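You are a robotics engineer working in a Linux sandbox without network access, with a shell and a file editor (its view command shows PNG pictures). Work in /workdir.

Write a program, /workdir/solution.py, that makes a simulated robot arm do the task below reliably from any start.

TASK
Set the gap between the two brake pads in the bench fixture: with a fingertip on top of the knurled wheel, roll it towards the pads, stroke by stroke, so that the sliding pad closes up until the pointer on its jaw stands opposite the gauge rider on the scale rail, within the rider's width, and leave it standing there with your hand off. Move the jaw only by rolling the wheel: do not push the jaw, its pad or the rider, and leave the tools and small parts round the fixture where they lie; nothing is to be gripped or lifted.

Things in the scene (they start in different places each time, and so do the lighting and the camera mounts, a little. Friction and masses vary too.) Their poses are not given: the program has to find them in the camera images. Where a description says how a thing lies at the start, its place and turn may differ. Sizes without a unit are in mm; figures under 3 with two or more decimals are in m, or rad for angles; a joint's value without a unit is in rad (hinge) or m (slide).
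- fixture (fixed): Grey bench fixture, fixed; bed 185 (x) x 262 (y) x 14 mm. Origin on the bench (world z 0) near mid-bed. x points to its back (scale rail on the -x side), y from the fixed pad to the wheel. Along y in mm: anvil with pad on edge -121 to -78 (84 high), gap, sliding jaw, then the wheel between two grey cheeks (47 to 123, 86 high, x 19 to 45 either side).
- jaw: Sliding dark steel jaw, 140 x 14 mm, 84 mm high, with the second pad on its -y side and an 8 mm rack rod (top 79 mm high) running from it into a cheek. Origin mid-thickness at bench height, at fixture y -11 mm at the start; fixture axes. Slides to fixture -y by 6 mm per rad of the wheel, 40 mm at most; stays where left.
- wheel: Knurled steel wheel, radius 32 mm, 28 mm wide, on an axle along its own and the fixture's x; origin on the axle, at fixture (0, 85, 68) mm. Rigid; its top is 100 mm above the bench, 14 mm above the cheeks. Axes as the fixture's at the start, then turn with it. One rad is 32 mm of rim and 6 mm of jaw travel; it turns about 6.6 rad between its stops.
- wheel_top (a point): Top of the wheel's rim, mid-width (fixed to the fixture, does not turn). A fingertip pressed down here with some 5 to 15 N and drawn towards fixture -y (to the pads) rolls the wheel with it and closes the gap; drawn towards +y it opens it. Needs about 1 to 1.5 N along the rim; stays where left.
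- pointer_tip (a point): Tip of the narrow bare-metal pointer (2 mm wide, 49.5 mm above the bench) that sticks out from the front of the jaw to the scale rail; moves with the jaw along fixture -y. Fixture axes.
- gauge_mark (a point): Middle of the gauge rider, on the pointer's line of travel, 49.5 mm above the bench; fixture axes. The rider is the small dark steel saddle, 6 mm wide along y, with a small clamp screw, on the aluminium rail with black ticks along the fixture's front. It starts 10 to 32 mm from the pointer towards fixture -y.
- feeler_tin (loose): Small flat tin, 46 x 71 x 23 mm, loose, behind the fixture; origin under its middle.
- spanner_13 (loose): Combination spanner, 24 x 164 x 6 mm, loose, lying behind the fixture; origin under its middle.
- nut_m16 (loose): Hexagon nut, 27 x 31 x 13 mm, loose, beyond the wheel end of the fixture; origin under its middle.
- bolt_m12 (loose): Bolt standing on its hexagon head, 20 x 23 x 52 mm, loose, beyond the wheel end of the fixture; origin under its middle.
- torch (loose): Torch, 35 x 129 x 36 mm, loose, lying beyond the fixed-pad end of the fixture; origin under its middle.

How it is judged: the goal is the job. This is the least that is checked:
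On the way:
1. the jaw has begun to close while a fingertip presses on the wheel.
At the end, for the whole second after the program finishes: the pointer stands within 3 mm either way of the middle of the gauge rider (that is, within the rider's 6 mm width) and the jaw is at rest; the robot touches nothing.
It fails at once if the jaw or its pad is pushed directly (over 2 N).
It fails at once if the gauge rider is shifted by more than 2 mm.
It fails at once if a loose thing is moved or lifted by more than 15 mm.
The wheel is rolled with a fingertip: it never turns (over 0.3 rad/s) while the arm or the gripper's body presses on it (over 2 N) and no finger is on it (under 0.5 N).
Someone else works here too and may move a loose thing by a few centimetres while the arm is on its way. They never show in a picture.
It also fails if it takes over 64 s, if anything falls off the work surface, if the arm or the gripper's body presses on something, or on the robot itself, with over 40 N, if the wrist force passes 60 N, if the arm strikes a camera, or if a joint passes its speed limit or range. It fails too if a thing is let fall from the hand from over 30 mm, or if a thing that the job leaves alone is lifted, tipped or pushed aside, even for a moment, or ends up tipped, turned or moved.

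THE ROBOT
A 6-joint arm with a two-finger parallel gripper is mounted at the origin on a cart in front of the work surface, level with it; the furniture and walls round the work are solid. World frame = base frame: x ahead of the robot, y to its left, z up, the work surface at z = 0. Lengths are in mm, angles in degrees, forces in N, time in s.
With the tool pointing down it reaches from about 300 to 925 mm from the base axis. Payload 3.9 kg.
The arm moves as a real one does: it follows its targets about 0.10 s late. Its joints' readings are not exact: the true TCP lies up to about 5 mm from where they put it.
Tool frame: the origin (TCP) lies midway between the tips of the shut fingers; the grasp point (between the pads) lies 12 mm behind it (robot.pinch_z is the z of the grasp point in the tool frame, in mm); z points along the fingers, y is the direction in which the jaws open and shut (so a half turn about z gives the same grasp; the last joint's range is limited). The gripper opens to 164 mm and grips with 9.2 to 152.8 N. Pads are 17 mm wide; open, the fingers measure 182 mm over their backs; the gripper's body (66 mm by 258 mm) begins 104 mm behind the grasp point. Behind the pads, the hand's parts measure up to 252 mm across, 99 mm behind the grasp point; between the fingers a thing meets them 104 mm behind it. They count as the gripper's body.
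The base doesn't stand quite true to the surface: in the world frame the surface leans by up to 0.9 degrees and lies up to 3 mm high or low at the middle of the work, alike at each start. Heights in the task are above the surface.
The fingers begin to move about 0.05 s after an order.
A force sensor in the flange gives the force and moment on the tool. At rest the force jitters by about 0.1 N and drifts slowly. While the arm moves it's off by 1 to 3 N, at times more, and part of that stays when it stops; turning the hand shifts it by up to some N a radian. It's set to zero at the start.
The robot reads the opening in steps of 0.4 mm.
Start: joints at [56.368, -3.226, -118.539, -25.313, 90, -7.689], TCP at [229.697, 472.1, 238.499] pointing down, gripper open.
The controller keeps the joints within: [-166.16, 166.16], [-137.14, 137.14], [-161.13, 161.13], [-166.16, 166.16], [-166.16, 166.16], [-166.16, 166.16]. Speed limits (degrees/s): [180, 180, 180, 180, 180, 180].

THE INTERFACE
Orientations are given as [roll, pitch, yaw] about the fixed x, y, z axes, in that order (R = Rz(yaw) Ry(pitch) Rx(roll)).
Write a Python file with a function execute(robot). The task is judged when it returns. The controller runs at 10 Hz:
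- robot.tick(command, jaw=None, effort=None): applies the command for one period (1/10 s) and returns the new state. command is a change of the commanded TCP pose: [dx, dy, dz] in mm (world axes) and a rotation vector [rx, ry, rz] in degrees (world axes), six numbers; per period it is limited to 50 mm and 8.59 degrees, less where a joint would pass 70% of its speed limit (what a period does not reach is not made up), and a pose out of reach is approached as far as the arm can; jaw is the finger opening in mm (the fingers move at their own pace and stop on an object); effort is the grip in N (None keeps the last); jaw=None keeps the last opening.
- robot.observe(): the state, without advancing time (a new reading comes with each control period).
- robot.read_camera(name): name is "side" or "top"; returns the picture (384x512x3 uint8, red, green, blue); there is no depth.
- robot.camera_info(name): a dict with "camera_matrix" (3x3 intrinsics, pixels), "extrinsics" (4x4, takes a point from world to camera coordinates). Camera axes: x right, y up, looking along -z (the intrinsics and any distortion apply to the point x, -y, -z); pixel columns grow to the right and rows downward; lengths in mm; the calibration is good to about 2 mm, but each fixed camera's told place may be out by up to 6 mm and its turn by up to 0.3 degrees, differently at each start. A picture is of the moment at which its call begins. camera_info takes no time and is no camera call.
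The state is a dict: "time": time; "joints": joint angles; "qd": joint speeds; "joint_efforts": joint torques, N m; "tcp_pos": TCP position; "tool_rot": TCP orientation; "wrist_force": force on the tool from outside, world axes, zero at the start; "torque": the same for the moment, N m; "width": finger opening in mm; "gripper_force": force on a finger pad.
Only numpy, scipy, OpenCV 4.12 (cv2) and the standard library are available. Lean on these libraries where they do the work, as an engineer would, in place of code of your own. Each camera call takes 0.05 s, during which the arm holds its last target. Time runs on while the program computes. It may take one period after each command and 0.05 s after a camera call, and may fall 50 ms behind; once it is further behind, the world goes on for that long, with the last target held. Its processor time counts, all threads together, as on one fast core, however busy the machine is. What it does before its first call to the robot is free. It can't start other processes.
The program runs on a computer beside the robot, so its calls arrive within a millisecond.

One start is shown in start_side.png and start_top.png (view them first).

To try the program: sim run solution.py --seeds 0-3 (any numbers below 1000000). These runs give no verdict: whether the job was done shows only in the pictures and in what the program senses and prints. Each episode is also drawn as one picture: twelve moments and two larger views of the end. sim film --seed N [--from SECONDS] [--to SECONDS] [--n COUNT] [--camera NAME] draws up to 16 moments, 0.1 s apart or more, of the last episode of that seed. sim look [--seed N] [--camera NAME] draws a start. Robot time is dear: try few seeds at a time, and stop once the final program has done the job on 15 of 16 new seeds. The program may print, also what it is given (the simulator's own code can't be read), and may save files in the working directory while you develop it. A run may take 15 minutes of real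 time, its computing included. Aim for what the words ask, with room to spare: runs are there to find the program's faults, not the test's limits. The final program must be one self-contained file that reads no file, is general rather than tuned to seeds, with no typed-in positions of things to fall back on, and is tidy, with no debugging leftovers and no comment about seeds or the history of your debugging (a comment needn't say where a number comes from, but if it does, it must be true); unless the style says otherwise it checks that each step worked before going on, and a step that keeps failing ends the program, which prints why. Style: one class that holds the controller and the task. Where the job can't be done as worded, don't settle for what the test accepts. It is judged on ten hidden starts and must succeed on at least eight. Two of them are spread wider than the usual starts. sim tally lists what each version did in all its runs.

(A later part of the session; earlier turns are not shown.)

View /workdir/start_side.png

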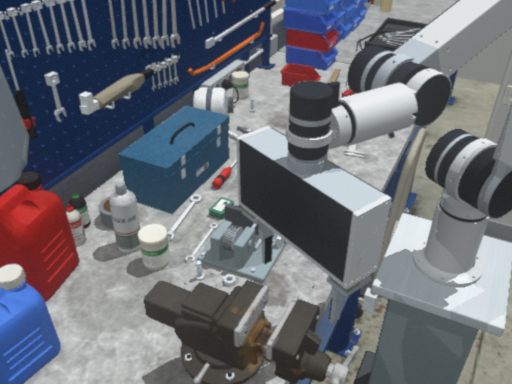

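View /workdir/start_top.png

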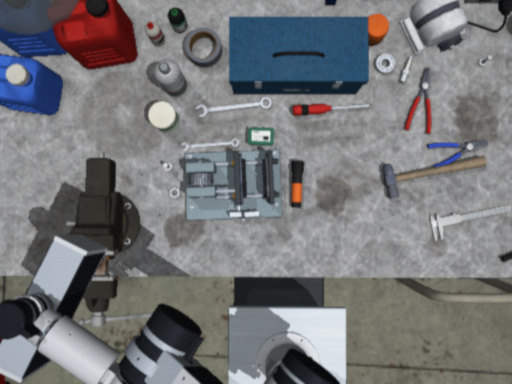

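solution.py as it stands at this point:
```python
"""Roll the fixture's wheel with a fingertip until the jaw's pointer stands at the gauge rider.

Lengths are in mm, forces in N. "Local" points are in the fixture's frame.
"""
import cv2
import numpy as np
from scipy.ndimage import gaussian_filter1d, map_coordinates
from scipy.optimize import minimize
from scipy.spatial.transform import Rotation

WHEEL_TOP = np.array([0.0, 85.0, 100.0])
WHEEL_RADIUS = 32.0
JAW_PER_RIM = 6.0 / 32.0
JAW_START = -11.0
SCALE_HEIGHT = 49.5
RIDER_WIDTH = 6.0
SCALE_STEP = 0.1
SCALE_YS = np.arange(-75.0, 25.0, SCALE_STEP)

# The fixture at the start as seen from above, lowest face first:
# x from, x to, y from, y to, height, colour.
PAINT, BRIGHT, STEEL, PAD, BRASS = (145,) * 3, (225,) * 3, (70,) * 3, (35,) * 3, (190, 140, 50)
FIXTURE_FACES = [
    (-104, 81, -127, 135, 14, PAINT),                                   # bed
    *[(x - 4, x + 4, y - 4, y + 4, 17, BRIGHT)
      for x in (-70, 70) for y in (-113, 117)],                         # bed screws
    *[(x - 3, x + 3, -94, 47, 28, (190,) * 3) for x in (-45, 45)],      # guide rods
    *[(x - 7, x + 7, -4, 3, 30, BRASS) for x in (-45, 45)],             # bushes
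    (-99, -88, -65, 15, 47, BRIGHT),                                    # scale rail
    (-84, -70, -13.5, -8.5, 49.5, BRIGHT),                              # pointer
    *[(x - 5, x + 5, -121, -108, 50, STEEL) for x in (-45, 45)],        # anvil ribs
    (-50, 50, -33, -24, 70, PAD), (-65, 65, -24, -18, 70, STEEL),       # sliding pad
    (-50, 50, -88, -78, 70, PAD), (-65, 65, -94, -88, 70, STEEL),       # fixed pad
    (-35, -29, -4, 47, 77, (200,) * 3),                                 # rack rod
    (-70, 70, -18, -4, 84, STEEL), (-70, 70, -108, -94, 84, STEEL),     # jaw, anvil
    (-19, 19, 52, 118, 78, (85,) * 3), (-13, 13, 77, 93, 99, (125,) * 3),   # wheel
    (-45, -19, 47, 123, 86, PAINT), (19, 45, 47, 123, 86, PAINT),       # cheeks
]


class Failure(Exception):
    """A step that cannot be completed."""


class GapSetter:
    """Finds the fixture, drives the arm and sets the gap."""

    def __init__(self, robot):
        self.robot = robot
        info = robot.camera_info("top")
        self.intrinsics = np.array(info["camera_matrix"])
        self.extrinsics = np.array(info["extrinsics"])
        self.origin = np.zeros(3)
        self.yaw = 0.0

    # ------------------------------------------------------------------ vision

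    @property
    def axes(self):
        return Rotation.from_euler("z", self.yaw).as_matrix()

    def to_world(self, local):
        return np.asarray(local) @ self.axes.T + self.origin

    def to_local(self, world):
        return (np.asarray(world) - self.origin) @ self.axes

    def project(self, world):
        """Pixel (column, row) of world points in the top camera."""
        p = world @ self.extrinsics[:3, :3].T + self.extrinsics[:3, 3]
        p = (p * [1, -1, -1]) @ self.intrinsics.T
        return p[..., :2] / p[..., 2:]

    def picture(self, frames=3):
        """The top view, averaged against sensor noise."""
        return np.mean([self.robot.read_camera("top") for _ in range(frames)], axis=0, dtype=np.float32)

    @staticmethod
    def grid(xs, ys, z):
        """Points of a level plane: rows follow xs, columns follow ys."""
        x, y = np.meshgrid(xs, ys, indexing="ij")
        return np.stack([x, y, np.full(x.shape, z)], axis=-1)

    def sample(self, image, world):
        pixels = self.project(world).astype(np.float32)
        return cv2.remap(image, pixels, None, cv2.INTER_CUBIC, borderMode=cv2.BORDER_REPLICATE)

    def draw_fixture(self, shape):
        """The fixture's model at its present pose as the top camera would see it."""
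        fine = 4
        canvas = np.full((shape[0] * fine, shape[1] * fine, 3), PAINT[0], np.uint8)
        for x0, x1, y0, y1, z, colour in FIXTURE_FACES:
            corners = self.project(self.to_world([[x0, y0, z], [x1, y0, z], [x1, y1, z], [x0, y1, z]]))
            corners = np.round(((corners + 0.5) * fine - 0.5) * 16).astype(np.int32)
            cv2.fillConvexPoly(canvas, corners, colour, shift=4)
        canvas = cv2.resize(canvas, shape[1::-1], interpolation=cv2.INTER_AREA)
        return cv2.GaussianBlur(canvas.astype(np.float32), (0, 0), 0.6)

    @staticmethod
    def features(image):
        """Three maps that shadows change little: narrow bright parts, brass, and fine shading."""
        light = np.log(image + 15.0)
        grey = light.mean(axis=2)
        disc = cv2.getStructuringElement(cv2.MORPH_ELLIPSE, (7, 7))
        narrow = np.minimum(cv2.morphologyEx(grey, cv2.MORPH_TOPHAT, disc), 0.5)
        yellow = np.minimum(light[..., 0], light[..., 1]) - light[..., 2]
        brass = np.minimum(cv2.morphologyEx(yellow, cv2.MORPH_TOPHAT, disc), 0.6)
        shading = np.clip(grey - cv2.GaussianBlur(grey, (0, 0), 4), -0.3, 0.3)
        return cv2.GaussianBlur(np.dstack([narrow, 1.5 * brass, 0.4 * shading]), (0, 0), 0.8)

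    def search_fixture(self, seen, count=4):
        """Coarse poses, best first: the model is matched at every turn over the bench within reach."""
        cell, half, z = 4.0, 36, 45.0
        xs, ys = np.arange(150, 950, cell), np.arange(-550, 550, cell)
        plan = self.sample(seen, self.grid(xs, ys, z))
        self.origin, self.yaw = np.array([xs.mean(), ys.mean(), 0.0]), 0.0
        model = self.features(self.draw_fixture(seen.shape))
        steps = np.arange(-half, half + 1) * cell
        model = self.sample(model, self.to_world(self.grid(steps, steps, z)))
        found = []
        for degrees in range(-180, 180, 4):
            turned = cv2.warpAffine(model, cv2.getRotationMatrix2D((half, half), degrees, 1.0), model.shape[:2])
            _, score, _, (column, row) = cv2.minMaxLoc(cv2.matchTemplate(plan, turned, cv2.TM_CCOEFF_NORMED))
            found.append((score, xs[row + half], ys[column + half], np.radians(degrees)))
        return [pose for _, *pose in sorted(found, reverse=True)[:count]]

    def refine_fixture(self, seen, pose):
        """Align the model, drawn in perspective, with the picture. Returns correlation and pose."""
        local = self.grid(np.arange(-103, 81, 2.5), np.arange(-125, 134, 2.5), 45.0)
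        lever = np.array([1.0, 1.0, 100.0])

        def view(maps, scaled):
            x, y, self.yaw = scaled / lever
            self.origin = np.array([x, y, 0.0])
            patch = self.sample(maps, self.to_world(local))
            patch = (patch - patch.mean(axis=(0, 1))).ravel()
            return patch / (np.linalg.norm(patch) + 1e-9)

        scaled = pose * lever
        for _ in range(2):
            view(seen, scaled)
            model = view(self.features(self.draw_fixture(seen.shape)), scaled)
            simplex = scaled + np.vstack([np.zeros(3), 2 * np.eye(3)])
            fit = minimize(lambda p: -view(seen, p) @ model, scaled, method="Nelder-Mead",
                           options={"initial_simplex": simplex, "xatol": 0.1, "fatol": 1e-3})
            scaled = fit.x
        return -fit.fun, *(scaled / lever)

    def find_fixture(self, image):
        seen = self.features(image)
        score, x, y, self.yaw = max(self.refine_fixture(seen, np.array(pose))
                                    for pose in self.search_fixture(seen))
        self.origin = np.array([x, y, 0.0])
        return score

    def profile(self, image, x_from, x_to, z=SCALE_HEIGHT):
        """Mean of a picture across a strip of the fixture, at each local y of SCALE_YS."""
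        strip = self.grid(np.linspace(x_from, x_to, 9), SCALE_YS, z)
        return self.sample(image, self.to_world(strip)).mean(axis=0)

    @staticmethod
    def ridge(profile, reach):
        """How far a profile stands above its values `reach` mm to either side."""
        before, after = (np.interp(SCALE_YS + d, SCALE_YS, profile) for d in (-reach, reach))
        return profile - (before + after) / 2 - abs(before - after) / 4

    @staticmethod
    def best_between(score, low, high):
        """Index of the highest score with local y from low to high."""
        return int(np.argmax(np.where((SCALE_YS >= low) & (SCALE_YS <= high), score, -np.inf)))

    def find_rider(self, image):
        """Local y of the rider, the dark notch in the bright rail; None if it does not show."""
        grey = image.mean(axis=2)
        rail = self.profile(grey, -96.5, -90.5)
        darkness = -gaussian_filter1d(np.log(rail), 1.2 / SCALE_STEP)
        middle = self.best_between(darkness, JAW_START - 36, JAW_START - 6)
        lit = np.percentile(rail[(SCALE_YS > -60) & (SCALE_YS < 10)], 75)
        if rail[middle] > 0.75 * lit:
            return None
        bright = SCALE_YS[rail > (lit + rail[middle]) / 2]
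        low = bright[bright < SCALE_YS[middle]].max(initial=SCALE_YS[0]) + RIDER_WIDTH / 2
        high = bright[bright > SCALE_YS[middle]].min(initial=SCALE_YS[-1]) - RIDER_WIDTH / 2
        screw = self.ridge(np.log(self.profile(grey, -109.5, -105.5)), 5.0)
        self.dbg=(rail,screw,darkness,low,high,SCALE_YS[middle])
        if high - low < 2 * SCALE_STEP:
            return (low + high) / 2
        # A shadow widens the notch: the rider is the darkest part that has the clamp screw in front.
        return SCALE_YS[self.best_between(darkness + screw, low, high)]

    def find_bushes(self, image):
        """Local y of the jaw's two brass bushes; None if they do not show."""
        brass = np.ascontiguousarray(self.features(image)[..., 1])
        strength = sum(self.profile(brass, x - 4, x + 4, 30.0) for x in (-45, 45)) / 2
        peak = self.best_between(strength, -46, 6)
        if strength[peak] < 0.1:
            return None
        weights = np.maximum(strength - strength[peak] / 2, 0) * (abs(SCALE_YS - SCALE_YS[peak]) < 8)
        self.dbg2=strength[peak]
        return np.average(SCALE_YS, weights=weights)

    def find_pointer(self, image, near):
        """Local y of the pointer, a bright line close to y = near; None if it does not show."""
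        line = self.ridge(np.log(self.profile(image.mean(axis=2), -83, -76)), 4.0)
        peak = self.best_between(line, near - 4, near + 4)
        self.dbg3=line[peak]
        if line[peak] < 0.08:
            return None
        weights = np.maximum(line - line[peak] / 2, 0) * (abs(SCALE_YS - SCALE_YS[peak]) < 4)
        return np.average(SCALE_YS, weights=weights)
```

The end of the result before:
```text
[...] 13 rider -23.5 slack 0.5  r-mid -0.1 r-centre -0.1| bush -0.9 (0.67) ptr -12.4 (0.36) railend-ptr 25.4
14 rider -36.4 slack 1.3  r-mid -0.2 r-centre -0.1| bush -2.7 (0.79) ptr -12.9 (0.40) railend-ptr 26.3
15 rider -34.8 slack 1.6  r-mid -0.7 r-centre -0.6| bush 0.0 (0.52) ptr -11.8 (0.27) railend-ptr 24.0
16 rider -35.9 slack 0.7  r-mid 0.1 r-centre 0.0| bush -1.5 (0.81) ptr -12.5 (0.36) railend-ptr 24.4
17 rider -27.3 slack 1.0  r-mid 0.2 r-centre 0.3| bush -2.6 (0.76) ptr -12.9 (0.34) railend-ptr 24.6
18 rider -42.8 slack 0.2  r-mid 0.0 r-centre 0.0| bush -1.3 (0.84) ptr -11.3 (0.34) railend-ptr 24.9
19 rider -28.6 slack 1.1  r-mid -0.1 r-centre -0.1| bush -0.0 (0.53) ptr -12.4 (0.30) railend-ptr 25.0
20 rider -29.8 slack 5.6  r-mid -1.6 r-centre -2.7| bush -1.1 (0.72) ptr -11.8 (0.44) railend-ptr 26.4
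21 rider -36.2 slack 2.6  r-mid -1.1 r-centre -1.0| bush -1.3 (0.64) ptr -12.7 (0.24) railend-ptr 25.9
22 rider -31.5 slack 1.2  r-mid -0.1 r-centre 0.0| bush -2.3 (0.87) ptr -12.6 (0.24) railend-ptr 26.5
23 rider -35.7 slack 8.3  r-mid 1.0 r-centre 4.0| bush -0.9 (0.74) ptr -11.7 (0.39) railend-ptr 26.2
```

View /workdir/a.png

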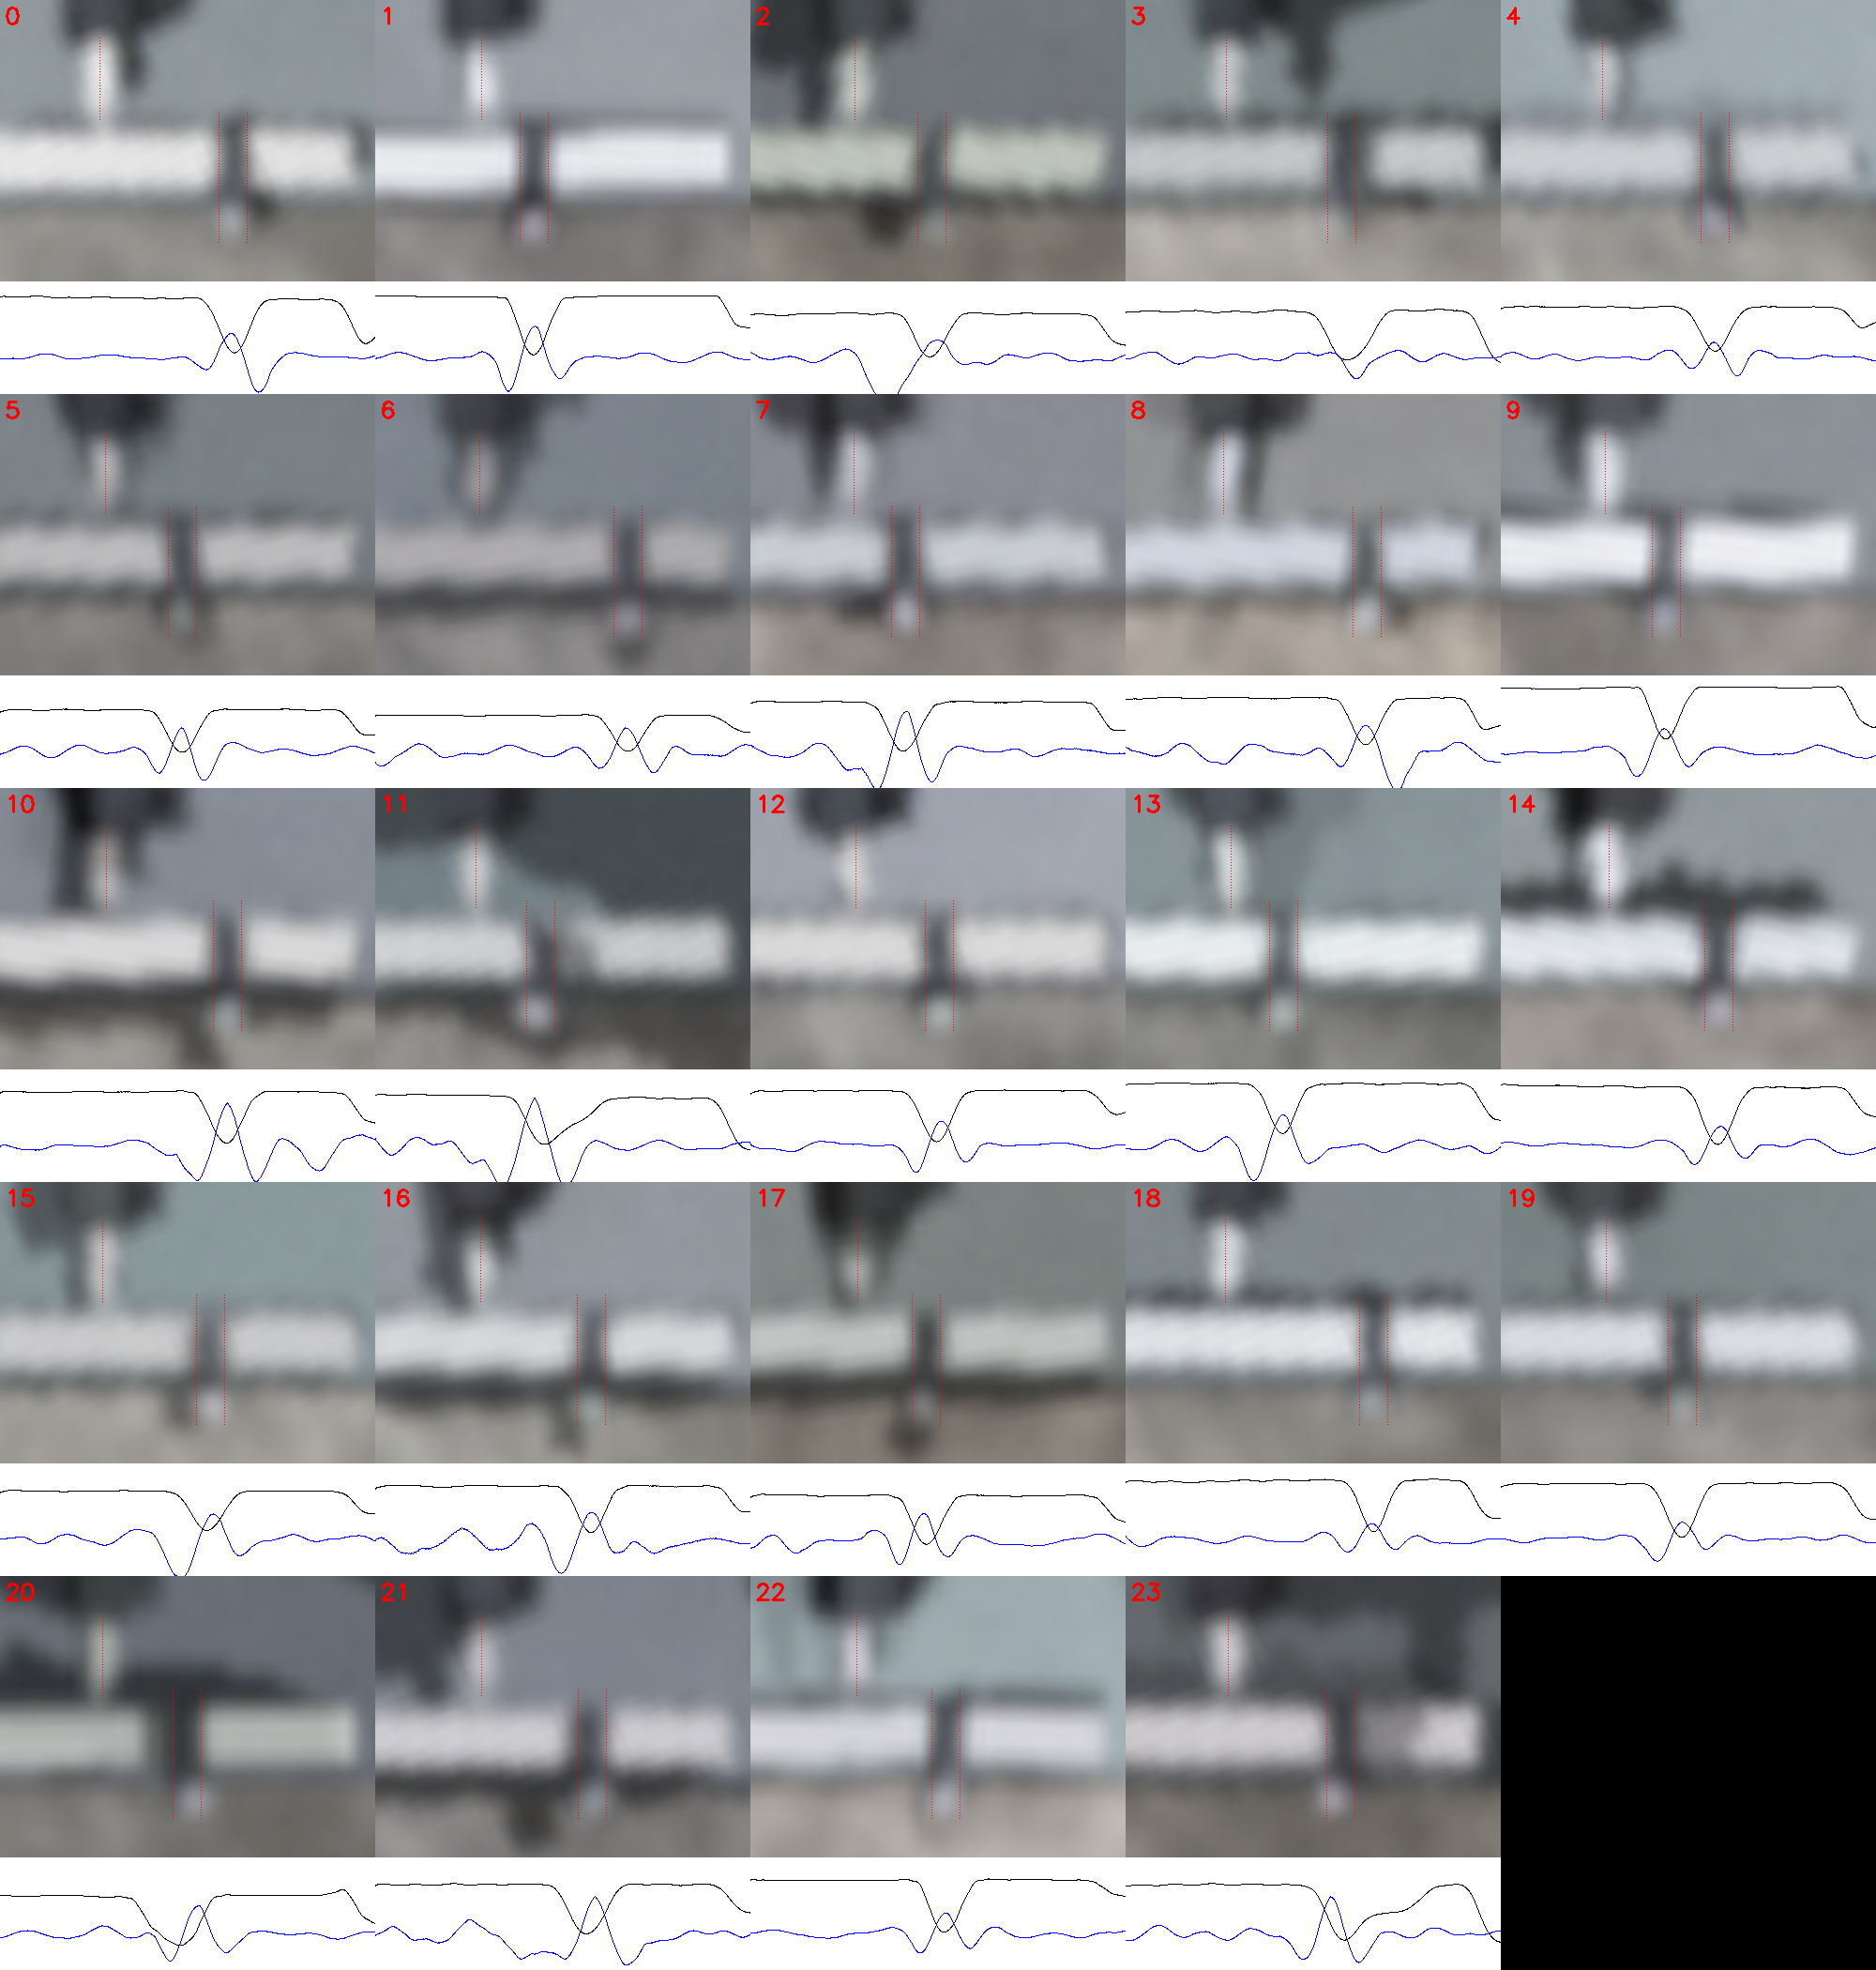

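```bash
cd /workdir; cat > solution.py <<'E'
"""Roll the fixture's wheel with a fingertip until the jaw's pointer stands at the gauge rider.

The top camera finds the fixture and reads the scale. The shut fingers feel for the wheel and roll
it in force-controlled strokes. The arm hides the scale while it works, so it counts the rim it has
rolled, draws back to read the scale, and corrects what is left.

Lengths are in mm, forces in N, times in s. "Local" points are in the fixture's frame.
"""
import cv2
import numpy as np
from scipy.ndimage import gaussian_filter1d
from scipy.optimize import minimize
from scipy.spatial.transform import Rotation

# Fixture and hand.
WHEEL_TOP = np.array([0.0, 85.0, 100.0])
WHEEL_RADIUS = 32.0
JAW_PER_RIM = 6.0 / 32.0
JAW_START = -11.0
RIDER_WIDTH = 6.0
SCALE_HEIGHT = 49.5
TIP_HALF_WIDTH = 8.5

# Strokes.
PRESS = 9.5             # fingertip on the wheel
TOUCH = 3.0             # counts as contact
OVERLOAD = 32.0
STIFFNESS = 18.0        # of the arm against the wheel, N/mm
FORCE_GAIN = 0.02       # mm per period and N
STROKE = 32.0           # longest stroke
STROKE_STEP = 2.0       # mm per period
HOVER = 5.0             # lift between strokes
HEIGHT_DOUBT = 12.0     # of the wheel's top before it has been touched

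# Task.
AIM = 0.7               # pointer to rider: no further correction
TOLERANCE = RIDER_WIDTH / 2
LAST_STROKE_TIME = 54.0     # leaves time to finish the stroke, draw back and look
ROUND_TIME = 5.0        # from a look to the first stroke after it

# Vision.
MIN_MATCH = 0.45
SCALE_STEP = 0.1
SCALE_YS = np.arange(-75.0, 25.0, SCALE_STEP)

# The fixture at the start as seen from above, lowest face first:
# x from, x to, y from, y to, height, colour.
PAINT, BRIGHT, ROD, STEEL, PAD = ((grey,) * 3 for grey in (145, 225, 195, 70, 35))
BRASS = (190, 140, 50)
FIXTURE_FACES = [
    (-104, 81, -127, 135, 14, PAINT),                                   # bed
    *[(x - 4, x + 4, y - 4, y + 4, 17, BRIGHT)
      for x in (-70, 70) for y in (-112, 118)],                         # bed screws
    *[(x - 3, x + 3, -94, 47, 28, ROD) for x in (-45, 45)],             # guide rods
    *[(x - 7, x + 7, -4, 4, 30, BRASS) for x in (-45, 45)],             # bushes
    (-99, -88, -64, 15, 47, BRIGHT),                                    # scale rail
    (-84, -70, -13.5, -8.5, 49.5, BRIGHT),                              # pointer
    *[(x - 5, x + 5, -121, -108, 50, STEEL) for x in (-45, 45)],        # anvil ribs
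    (-50, 50, -33, -24, 70, PAD), (-65, 65, -24, -18, 70, STEEL),       # sliding pad
    (-50, 50, -88, -78, 70, PAD), (-65, 65, -94, -88, 70, STEEL),       # fixed pad
    (-35, -29, -4, 47, 77, ROD),                                        # rack rod
    (-19, 19, 52, 118, 78, (85,) * 3),                                  # wheel
    (-70, 70, -18, -4, 84, STEEL), (-70, 70, -108, -94, 84, STEEL),     # jaw, anvil
    (-45, -19, 47, 123, 86, PAINT), (19, 45, 47, 123, 86, PAINT),       # cheeks
    (-13, 13, 77, 93, 99, (125,) * 3),                                  # wheel's crest
]


class GapSetter:
    """Finds the fixture, drives the arm and sets the gap."""

    def __init__(self, robot):
        self.robot = robot
        camera = robot.camera_info("top")
        self.intrinsics = np.array(camera["camera_matrix"])
        self.extrinsics = np.array(camera["extrinsics"])
        self.state = robot.observe()
        self.target = np.array(self.state["tcp_pos"], float)
        self.attitude = Rotation.from_euler("xyz", self.state["tool_rot"], degrees=True)
        self.home = self.target.copy(), self.attitude
        self.force_zero = np.zeros(3)
        self.origin, self.yaw = np.zeros(3), 0.0    # the fixture's pose
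        self.rider = self.notch_slack = None
        self.bush_to_pointer = None
        self.crest = None                           # the TCP's local (y, z) when on top of the wheel
        self.contacts = []                          # the TCP's local (y, z) wherever it pressed on the wheel

    # ------------------------------------------------------------------ frames

    @property
    def axes(self):
        return Rotation.from_euler("z", self.yaw).as_matrix()

    def to_world(self, local):
        return np.asarray(local) @ self.axes.T + self.origin

    def to_local(self, world):
        return (np.asarray(world) - self.origin) @ self.axes

    def project(self, world):
        """Pixel (column, row) of world points in the top camera."""
        p = world @ self.extrinsics[:3, :3].T + self.extrinsics[:3, 3]
        p = (p * [1, -1, -1]) @ self.intrinsics.T
        return p[..., :2] / p[..., 2:]

    # ------------------------------------------------------------------ finding the fixture

    def picture(self, frames=4):
        """The top view, averaged against sensor noise."""
        return np.mean([self.robot.read_camera("top") for _ in range(frames)], axis=0, dtype=np.float32)

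    @staticmethod
    def grid(xs, ys, z):
        """Points of a level plane: rows follow xs, columns follow ys."""
        x, y = np.meshgrid(xs, ys, indexing="ij")
        return np.stack([x, y, np.full(x.shape, z)], axis=-1)

    def sample(self, image, world):
        pixels = self.project(world).astype(np.float32)
        return cv2.remap(image, pixels, None, cv2.INTER_CUBIC, borderMode=cv2.BORDER_REPLICATE)

    def draw_fixture(self, shape):
        """The fixture's model at its present pose as the top camera would see it."""
        fine = 4
        canvas = np.full((shape[0] * fine, shape[1] * fine, 3), PAINT[0], np.uint8)
        for x0, x1, y0, y1, z, colour in FIXTURE_FACES:
            corners = self.project(self.to_world([[x0, y0, z], [x1, y0, z], [x1, y1, z], [x0, y1, z]]))
            corners = np.round(((corners + 0.5) * fine - 0.5) * 16).astype(np.int32)
            cv2.fillConvexPoly(canvas, corners, colour, shift=4)
        canvas = cv2.resize(canvas, shape[1::-1], interpolation=cv2.INTER_AREA)
        return cv2.GaussianBlur(canvas.astype(np.float32), (0, 0), 0.6)

    @staticmethod
    def features(image):
        """Three maps that shadows change little: narrow bright parts, brass, and fine shading."""
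        light = np.log(image + 15.0)
        grey = light.mean(axis=2)
        disc = cv2.getStructuringElement(cv2.MORPH_ELLIPSE, (7, 7))
        narrow = np.minimum(cv2.morphologyEx(grey, cv2.MORPH_TOPHAT, disc), 0.5)
        yellow = np.minimum(light[..., 0], light[..., 1]) - light[..., 2]
        brass = np.minimum(cv2.morphologyEx(yellow, cv2.MORPH_TOPHAT, disc), 0.6)
        shading = np.clip(grey - cv2.GaussianBlur(grey, (0, 0), 4), -0.3, 0.3)
        return cv2.GaussianBlur(np.dstack([narrow, 1.5 * brass, 0.4 * shading]), (0, 0), 0.8)

    def search_fixture(self, seen, count=3):
        """Coarse poses, best first: the model is matched at every turn over the bench within reach."""
        cell, half, z = 4.0, 36, 45.0
        xs, ys = np.arange(150, 950, cell), np.arange(-550, 550, cell)
        plan = self.sample(seen, self.grid(xs, ys, z))
        self.origin, self.yaw = np.array([xs.mean(), ys.mean(), 0.0]), 0.0
        model = self.features(self.draw_fixture(seen.shape))
        steps = np.arange(-half, half + 1) * cell
        model = self.sample(model, self.to_world(self.grid(steps, steps, z)))
        found = []
        for degrees in range(-180, 180, 4):
            turned = cv2.warpAffine(model, cv2.getRotationMatrix2D((half, half), degrees, 1.0), model.shape[:2])
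            _, score, _, (column, row) = cv2.minMaxLoc(cv2.matchTemplate(plan, turned, cv2.TM_CCOEFF_NORMED))
            found.append((score, xs[row + half], ys[column + half], np.radians(degrees)))
        return [np.array(pose) for _, *pose in sorted(found, reverse=True)[:count]]

    def refine_fixture(self, seen, pose):
        """Align the model, drawn in perspective, with the picture. Returns correlation, x, y and yaw."""
        local = self.grid(np.arange(-103, 81, 2.5), np.arange(-125, 134, 2.5), 45.0)
        lever = np.array([1.0, 1.0, 100.0])

        def place(scaled):
            x, y, self.yaw = scaled / lever
            self.origin = np.array([x, y, 0.0])

        def view(maps):
            patch = self.sample(maps, self.to_world(local))
            patch = (patch - patch.mean(axis=(0, 1))).ravel()
            return patch / (np.linalg.norm(patch) + 1e-9)

        def mismatch(scaled, model):
            place(scaled)
            return -view(seen) @ model

        best = pose * lever
        for _ in range(2):
            place(best)
            drawn = view(self.features(self.draw_fixture(seen.shape)))
            simplex = best + np.vstack([np.zeros(3), 2 * np.eye(3)])
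            fit = minimize(mismatch, best, args=(drawn,), method="Nelder-Mead",
                           options={"initial_simplex": simplex, "xatol": 0.1, "fatol": 1e-3})
            best = fit.x
        return -fit.fun, *(best / lever)

    def find_fixture(self, image):
        """Set the fixture's pose. Returns whether the model fits the picture."""
        seen = self.features(image)
        score, x, y, self.yaw = max(self.refine_fixture(seen, pose) for pose in self.search_fixture(seen))
        self.origin = np.array([x, y, 0.0])
        print(f"fixture at ({x:.0f}, {y:.0f}) mm, turned {np.degrees(self.yaw):.1f} deg, match {score:.2f}")
        return score >= MIN_MATCH

    # ------------------------------------------------------------------ reading the scale

    def profile(self, image, x_from, x_to, z=SCALE_HEIGHT):
        """Mean of a picture across a strip of the fixture, at each local y of SCALE_YS."""
        strip = self.grid(np.linspace(x_from, x_to, 9), SCALE_YS, z)
        return self.sample(image, self.to_world(strip)).mean(axis=0)

    @staticmethod
    def ridge(profile, reach):
        """How far a profile stands above its values `reach` mm to either side."""
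        before, after = (np.interp(SCALE_YS + d, SCALE_YS, profile) for d in (-reach, reach))
        return profile - (before + after) / 2 - abs(before - after) / 4

    @staticmethod
    def best_between(score, low, high):
        """Index of the highest score with local y from low to high."""
        return int(np.argmax(np.where((SCALE_YS >= low) & (SCALE_YS <= high), score, -np.inf)))

    def peak_centre(self, score, low, high, least):
        """Local y of the middle of the highest peak from low to high; None if it is under `least`."""
        peak = self.best_between(score, low, high)
        if score[peak] < least:
            return None
        weights = np.maximum(score - score[peak] / 2, 0) * (abs(SCALE_YS - SCALE_YS[peak]) < 5)
        return np.average(SCALE_YS, weights=weights)

    def read_rider(self, image):
        """Find the rider as a dark notch in the bright rail, and keep the least shadowed reading."""
        grey = image.mean(axis=2) + 1.0
        rail = self.profile(grey, -96.5, -90.5)
        darkness = -gaussian_filter1d(np.log(rail), 1.2 / SCALE_STEP)
        middle = self.best_between(darkness, JAW_START - 38, JAW_START - 6)
        lit = np.percentile(rail[abs(SCALE_YS - SCALE_YS[middle]) < 16], 80)
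        if rail[middle] > 0.75 * lit:
            return
        bright = SCALE_YS[rail > (lit + rail[middle]) / 2]
        low = bright[bright < SCALE_YS[middle]].max(initial=SCALE_YS[0]) + RIDER_WIDTH / 2
        high = bright[bright > SCALE_YS[middle]].min(initial=SCALE_YS[-1]) - RIDER_WIDTH / 2
        slack = high - low
        if self.rider is not None and abs(slack) >= self.notch_slack:
            return
        self.notch_slack = abs(slack)
        self.rider = (low + high) / 2
        if slack > 2 * SCALE_STEP:
            # A shadow widens the notch: the rider is the dark part that has the clamp screw in front.
            screw = self.ridge(np.log(self.profile(grey, -109.5, -105.5)), 5.0)
            self.rider = SCALE_YS[self.best_between(darkness + screw, low, high)]

    def read_pointer(self, image):
        """Local y of the pointer, or None. The jaw's brass bushes say where to look, and stand in for it."""
        brass = np.ascontiguousarray(self.features(image)[..., 1])
        strength = sum(self.profile(brass, x - 4, x + 4, 30.0) for x in (-45, 45)) / 2
        bushes = self.peak_centre(strength, -46, 6, least=0.1)
        if bushes is None:
            return None
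        first = self.bush_to_pointer is None
        expected = JAW_START if first else bushes + self.bush_to_pointer
        line = self.ridge(np.log(self.profile(image.mean(axis=2) + 1.0, -83, -76)), 4.0)
        pointer = self.peak_centre(line, expected - 3, expected + 3, least=0.08)
        if pointer is None:
            print("the pointer does not show; going by the jaw's bushes")
            pointer = expected
        if first:
            self.bush_to_pointer = pointer - bushes
        return pointer

    def read_scale(self):
        """How far the pointer has still to go to the rider, along local y."""
        for _ in range(3):
            image = self.picture()
            self.read_rider(image)
            pointer = self.read_pointer(image)
            if pointer is not None and self.rider is not None:
                print(f"{self.now:.1f} s: pointer at {pointer:.1f} mm, rider at {self.rider:.1f} mm")
                return self.rider - pointer
            self.hold(3)
        raise RuntimeError("the jaw or the rider does not show in the top camera")

    # ------------------------------------------------------------------ moving the arm

    @property
    def now(self):
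        return self.robot.observe()["time"]

    @property
    def tip(self):
        """Measured local position of the TCP."""
        return self.to_local(self.state["tcp_pos"])

    @property
    def force(self):
        """Local force on the fingers."""
        return (self.state["wrist_force"] - self.force_zero) @ self.axes

    def command(self, target, attitude=None, guarded=True):
        """Command a world pose for one period, with the fingers shut."""
        attitude = self.attitude if attitude is None else attitude
        turn = (attitude * self.attitude.inv()).as_rotvec(degrees=True)
        self.state = self.robot.tick([*(target - self.target), *turn], jaw=0.0, effort=30.0)
        self.target, self.attitude = np.array(target), attitude
        if guarded and np.linalg.norm(self.force) > OVERLOAD:
            raise RuntimeError(f"the hand met a force of {np.linalg.norm(self.force):.0f} N")

    def step(self, dy=0.0, dz=0.0):
        self.command(self.target + self.axes @ [0.0, dy, dz])

    def hold(self, periods):
        for _ in range(periods):
            self.step()

    @staticmethod
    def ease(periods):
        """Share of a smooth move done after each period."""
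        return (1 - np.cos(np.linspace(0, np.pi, periods + 1)[1:])) / 2

    def glide(self, target, attitude=None, guarded=True):
        """Move smoothly along a straight line to a world pose."""
        start, start_attitude = self.target, self.attitude
        turn = np.zeros(3) if attitude is None else (attitude * start_attitude.inv()).as_rotvec()
        periods = max(2, np.sqrt(np.linalg.norm(target - start)) * 0.9, np.degrees(np.linalg.norm(turn)) / 4)
        for share in self.ease(int(np.ceil(periods))):
            self.command(start + share * (target - start),
                         Rotation.from_rotvec(share * turn) * start_attitude, guarded)

    def settle(self):
        """Wait until the arm stands at its target."""
        for _ in range(10):
            self.step()
            if np.linalg.norm(self.state["tcp_pos"] - self.target) < 1.2:
                return
        raise RuntimeError("the arm does not reach its target")

    def go_over_wheel(self):
        """Cross over at the start height, and turn the fingers to lie side by side along the axle."""
        above = self.to_world([WHEEL_TOP[0], WHEEL_TOP[1], self.home[0][2]])
        yaw = (self.yaw + np.pi / 2) % np.pi - np.pi / 2
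        self.glide(above, Rotation.from_euler("xyz", [np.pi, 0.0, yaw + np.pi / 2]))

    def rise(self, guarded=True):
        """Go straight up to the start height."""
        self.glide(np.array([*self.target[:2], self.home[0][2]]), guarded=guarded)

    def draw_back(self):
        """Return to the start pose, where the arm is out of the camera's way."""
        self.rise()
        self.glide(*self.home)
        self.settle()

    # ------------------------------------------------------------------ rolling the wheel

    @staticmethod
    def sag(offset):
        """How far the flat fingertip sinks on the wheel when it is `offset` away from the crest."""
        overhang = np.clip(np.abs(offset) - TIP_HALF_WIDTH, 0.0, WHEEL_RADIUS)
        return WHEEL_RADIUS - np.sqrt(WHEEL_RADIUS ** 2 - overhang ** 2)

    def rim_at(self, y):
        """Length of rim that the fingertip rolls on its way from the crest to y."""
        offset = y - self.crest[0]
        flat = np.clip(offset, -TIP_HALF_WIDTH, TIP_HALF_WIDTH)
        return flat + WHEEL_RADIUS * np.arcsin(np.clip((offset - flat) / WHEEL_RADIUS, -1, 1))

    def fit_crest(self):
        """Find the wheel's crest from the heights at which the fingertip has pressed on it."""
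        ys, zs = np.array(self.contacts).T
        candidates = WHEEL_TOP[1] + np.arange(-22.0, 22.0, 0.1)
        tops = zs + self.sag(ys - candidates[:, None])
        best = np.argmin(tops.std(axis=1))
        self.crest = candidates[best], tops[best].mean()

    def touch(self, y, z_from, z_to):
        """Lower the fingertip at local y until it presses on something. Returns whether it does."""
        self.glide(self.to_world([WHEEL_TOP[0], y, z_from]))
        self.settle()
        self.step()
        self.force_zero = np.array(self.state["wrist_force"])
        while self.force[2] < TOUCH:
            if self.target[2] < z_to:
                return False
            self.step(dz=-0.4)
        self.step(dz=self.tip[2] - PRESS / STIFFNESS - self.target[2])
        return self.force[2] > TOUCH / 2

    def slide(self, dy, dz=0.0):
        """One period of drawing the fingertip along the wheel, holding the pressing force."""
        self.step(dy, dz + np.clip(FORCE_GAIN * (self.force[2] - PRESS), -0.25, 0.4))
        if self.force[2] > TOUCH:
            self.contacts.append(self.tip[1:])

    def lift_off(self, start_y, first_contact):
        """End a stroke. Returns the jaw travel it should have made, none if the fingertip lost the wheel."""
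        self.slide(0.0)
        self.slide(0.0)
        end_y, pressed = self.tip[1], self.force[2] > TOUCH / 2
        self.glide(self.target + [0.0, 0.0, HOVER])
        if len(self.contacts) - first_contact < 2:
            return 0.0
        self.fit_crest()
        end_y = end_y if pressed else self.contacts[-1][0]
        return (self.rim_at(end_y) - self.rim_at(start_y)) * JAW_PER_RIM

    def first_stroke(self):
        """Feel for the wheel, then roll it slowly until the rim falls away, which shows where its crest is."""
        if not self.touch(WHEEL_TOP[1], WHEEL_TOP[2] + HEIGHT_DOUBT, WHEEL_TOP[2] - HEIGHT_DOUBT):
            self.rise()
            return 0.0
        start_y, highest, first_contact = self.tip[1], self.tip[2], len(self.contacts)
        while self.tip[2] > highest - 0.35 and self.tip[1] > start_y - STROKE:
            self.slide(-1.0)
            highest = max(highest, self.tip[2])
        return self.lift_off(start_y, first_contact)

    def stroke(self, length):
        """Roll the wheel by a signed length of rim, across its crest."""
        crest_y, crest_z = self.crest
        height = crest_z - self.sag(length / 2)
        self.glide(self.to_world([WHEEL_TOP[0], crest_y - length / 2, crest_z + HOVER]))
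        if not self.touch(crest_y - length / 2, height + 1.0, height - 3.0):
            self.glide(self.target + [0.0, 0.0, HOVER + 3.0])
            return 0.0
        start_y, first_contact = self.tip[1], len(self.contacts)
        speeds = np.ones(int(abs(length) / STROKE_STEP) + 3)
        speeds[[0, -1]] = 0.5
        offset = -length / 2
        for dy in length * speeds / speeds.sum():
            self.slide(dy, self.sag(offset) - self.sag(offset + dy))
            offset += dy
        return self.lift_off(start_y, first_contact)

    def roll(self, travel):
        """Move the jaw by `travel` along local y, going by the rim rolled. Returns the travel counted."""
        done, misses = 0.0, 0
        while abs(travel - done) > AIM / 2 and self.now < LAST_STROKE_TIME:
            if self.crest is None:
                gained = self.first_stroke()
            else:
                rim = (travel - done) / JAW_PER_RIM
                gained = self.stroke(rim / np.ceil(abs(rim) / STROKE))
            done += gained
            misses = 0 if gained else misses + 1
            if misses == 3:
                raise RuntimeError("the fingertip does not find the wheel")
        return done

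    # ------------------------------------------------------------------ the task

    def set_gap(self):
        if not any(self.find_fixture(self.picture()) for _ in range(3)):
            raise RuntimeError("the fixture does not show in the top camera")
        error, grip, stalls = self.read_scale(), 1.0, 0
        while abs(error) > AIM and self.now < LAST_STROKE_TIME - ROUND_TIME:
            self.go_over_wheel()
            counted = self.roll(error / grip)
            self.draw_back()
            before, error = error, self.read_scale()
            print(f"rolled for {counted:.1f} mm, the jaw moved {before - error:.1f} mm")
            if abs(counted) > 3.0:
                # The share of the counted travel that the jaw made scales the next round.
                share = (before - error) / counted
                grip = np.clip(share, 0.5, 1.2)
                stalls = stalls + 1 if share < 0.25 else 0
                if stalls == 2:
                    raise RuntimeError("the jaw does not follow the strokes")
        if abs(error) > TOLERANCE:
            raise RuntimeError(f"time is up with the pointer {abs(error):.1f} mm from the rider")
        print(f"done: the pointer stands {abs(error):.1f} mm from the middle of the rider")

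    def run(self):
        try:
            self.set_gap()
        except RuntimeError as reason:
            print(f"stopped: {reason}")
            self.rise(guarded=False)


def execute(robot):
    GapSetter(robot).run()
E
cat > mkdbg.sh <<'E'
cat solution.py - > dbg.py <<'F'

_cmd=GapSetter.command
LOG=[]
def cmd(self,*a,**k):
    _cmd(self,*a,**k)
    LOG.append([self.state['time'],*(self.to_local(self.target)-WHEEL_TOP),*(self.tip-WHEEL_TOP),*self.force])
GapSetter.command=cmd
_lo=GapSetter.lift_off
def lo(self,a,b):
    r=_lo(self,a,b);print('  stroke t=%.1f start %.1f gained %.2f crest'%(self.now,a-85,r),np.round(np.array(self.crest)-[85,100],2));return r
GapSetter.lift_off=lo
def execute(robot):
    import time
    g=GapSetter(robot);im0=g.picture(1);g.run()
    np.savez('data/r%d.npz'%time.time_ns(),log=np.array(LOG),im0=im0,im1=g.picture(),side=robot.read_camera('side'),K=g.intrinsics,E=g.extrinsics,origin=g.origin,yaw=g.yaw,rider=g.rider)
F
E
sh mkdbg.sh; sim run dbg.py --seeds 0-1
```

```text
seed 0: ran (34.28 s, 1.07 s of it while the program computed)
  peaks (forces smoothed over 0.04 s; joint_speed as a share of its limit): {'wrist_N': 14.45, 'joint_speed': 0.26}
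  printed:
    fixture at (497, 40) mm, turned -22.8 deg, match 0.77
    1.5 s: pointer at -10.8 mm, rider at -39.2 mm
      stroke t=10.5 start 0.2 gained -3.32 crest [-2.6  -0.49]
      stroke t=14.3 start 11.5 gained -4.77 crest [-3.7  -0.55]
      stroke t=18.0 start 10.3 gained -4.86 crest [-3.6  -0.56]
      stroke t=21.7 start 10.7 gained -4.91 crest [-3.6  -0.56]
      stroke t=25.5 start 10.9 gained -5.05 crest [-3.6  -0.56]
      stroke t=29.3 start 11.5 gained -5.23 crest [-3.5  -0.56]
    32.7 s: pointer at -38.7 mm, rider at -39.2 mm
    rolled for -28.2 mm, the jaw moved -27.9 mm
    done: the pointer stands 0.5 mm from the middle of the rider
seed 1: ran (26.24 s, 0.84 s of it while the program computed)
  peaks (forces smoothed over 0.04 s; joint_speed as a share of its limit): {'wrist_N': 23.98, 'joint_speed': 0.42}
  printed:
    fixture at (481, 83) mm, turned 15.2 deg, match 0.70
    1.3 s: pointer at -11.7 mm, rider at -28.1 mm
      stroke t=11.3 start 0.1 gained -4.28 crest [-13.5   -1.41]
      stroke t=14.6 start -2.7 gained -3.88 crest [-12.8   -1.43]
      stroke t=17.9 start -1.8 gained -3.97 crest [-12.3   -1.43]
      stroke t=21.4 start -0.9 gained -4.09 crest [-12.6   -1.43]
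    24.7 s: pointer at -28.4 mm, rider at -28.1 mm
    rolled for -16.2 mm, the jaw moved -16.6 mm
    done: the pointer stands 0.3 mm from the middle of the rider
seed 0 drawn, picture: /workdir/pics/film_27_0.png
seed 1 drawn, picture: /workdir/pics/film_27_1.png
2 run
```

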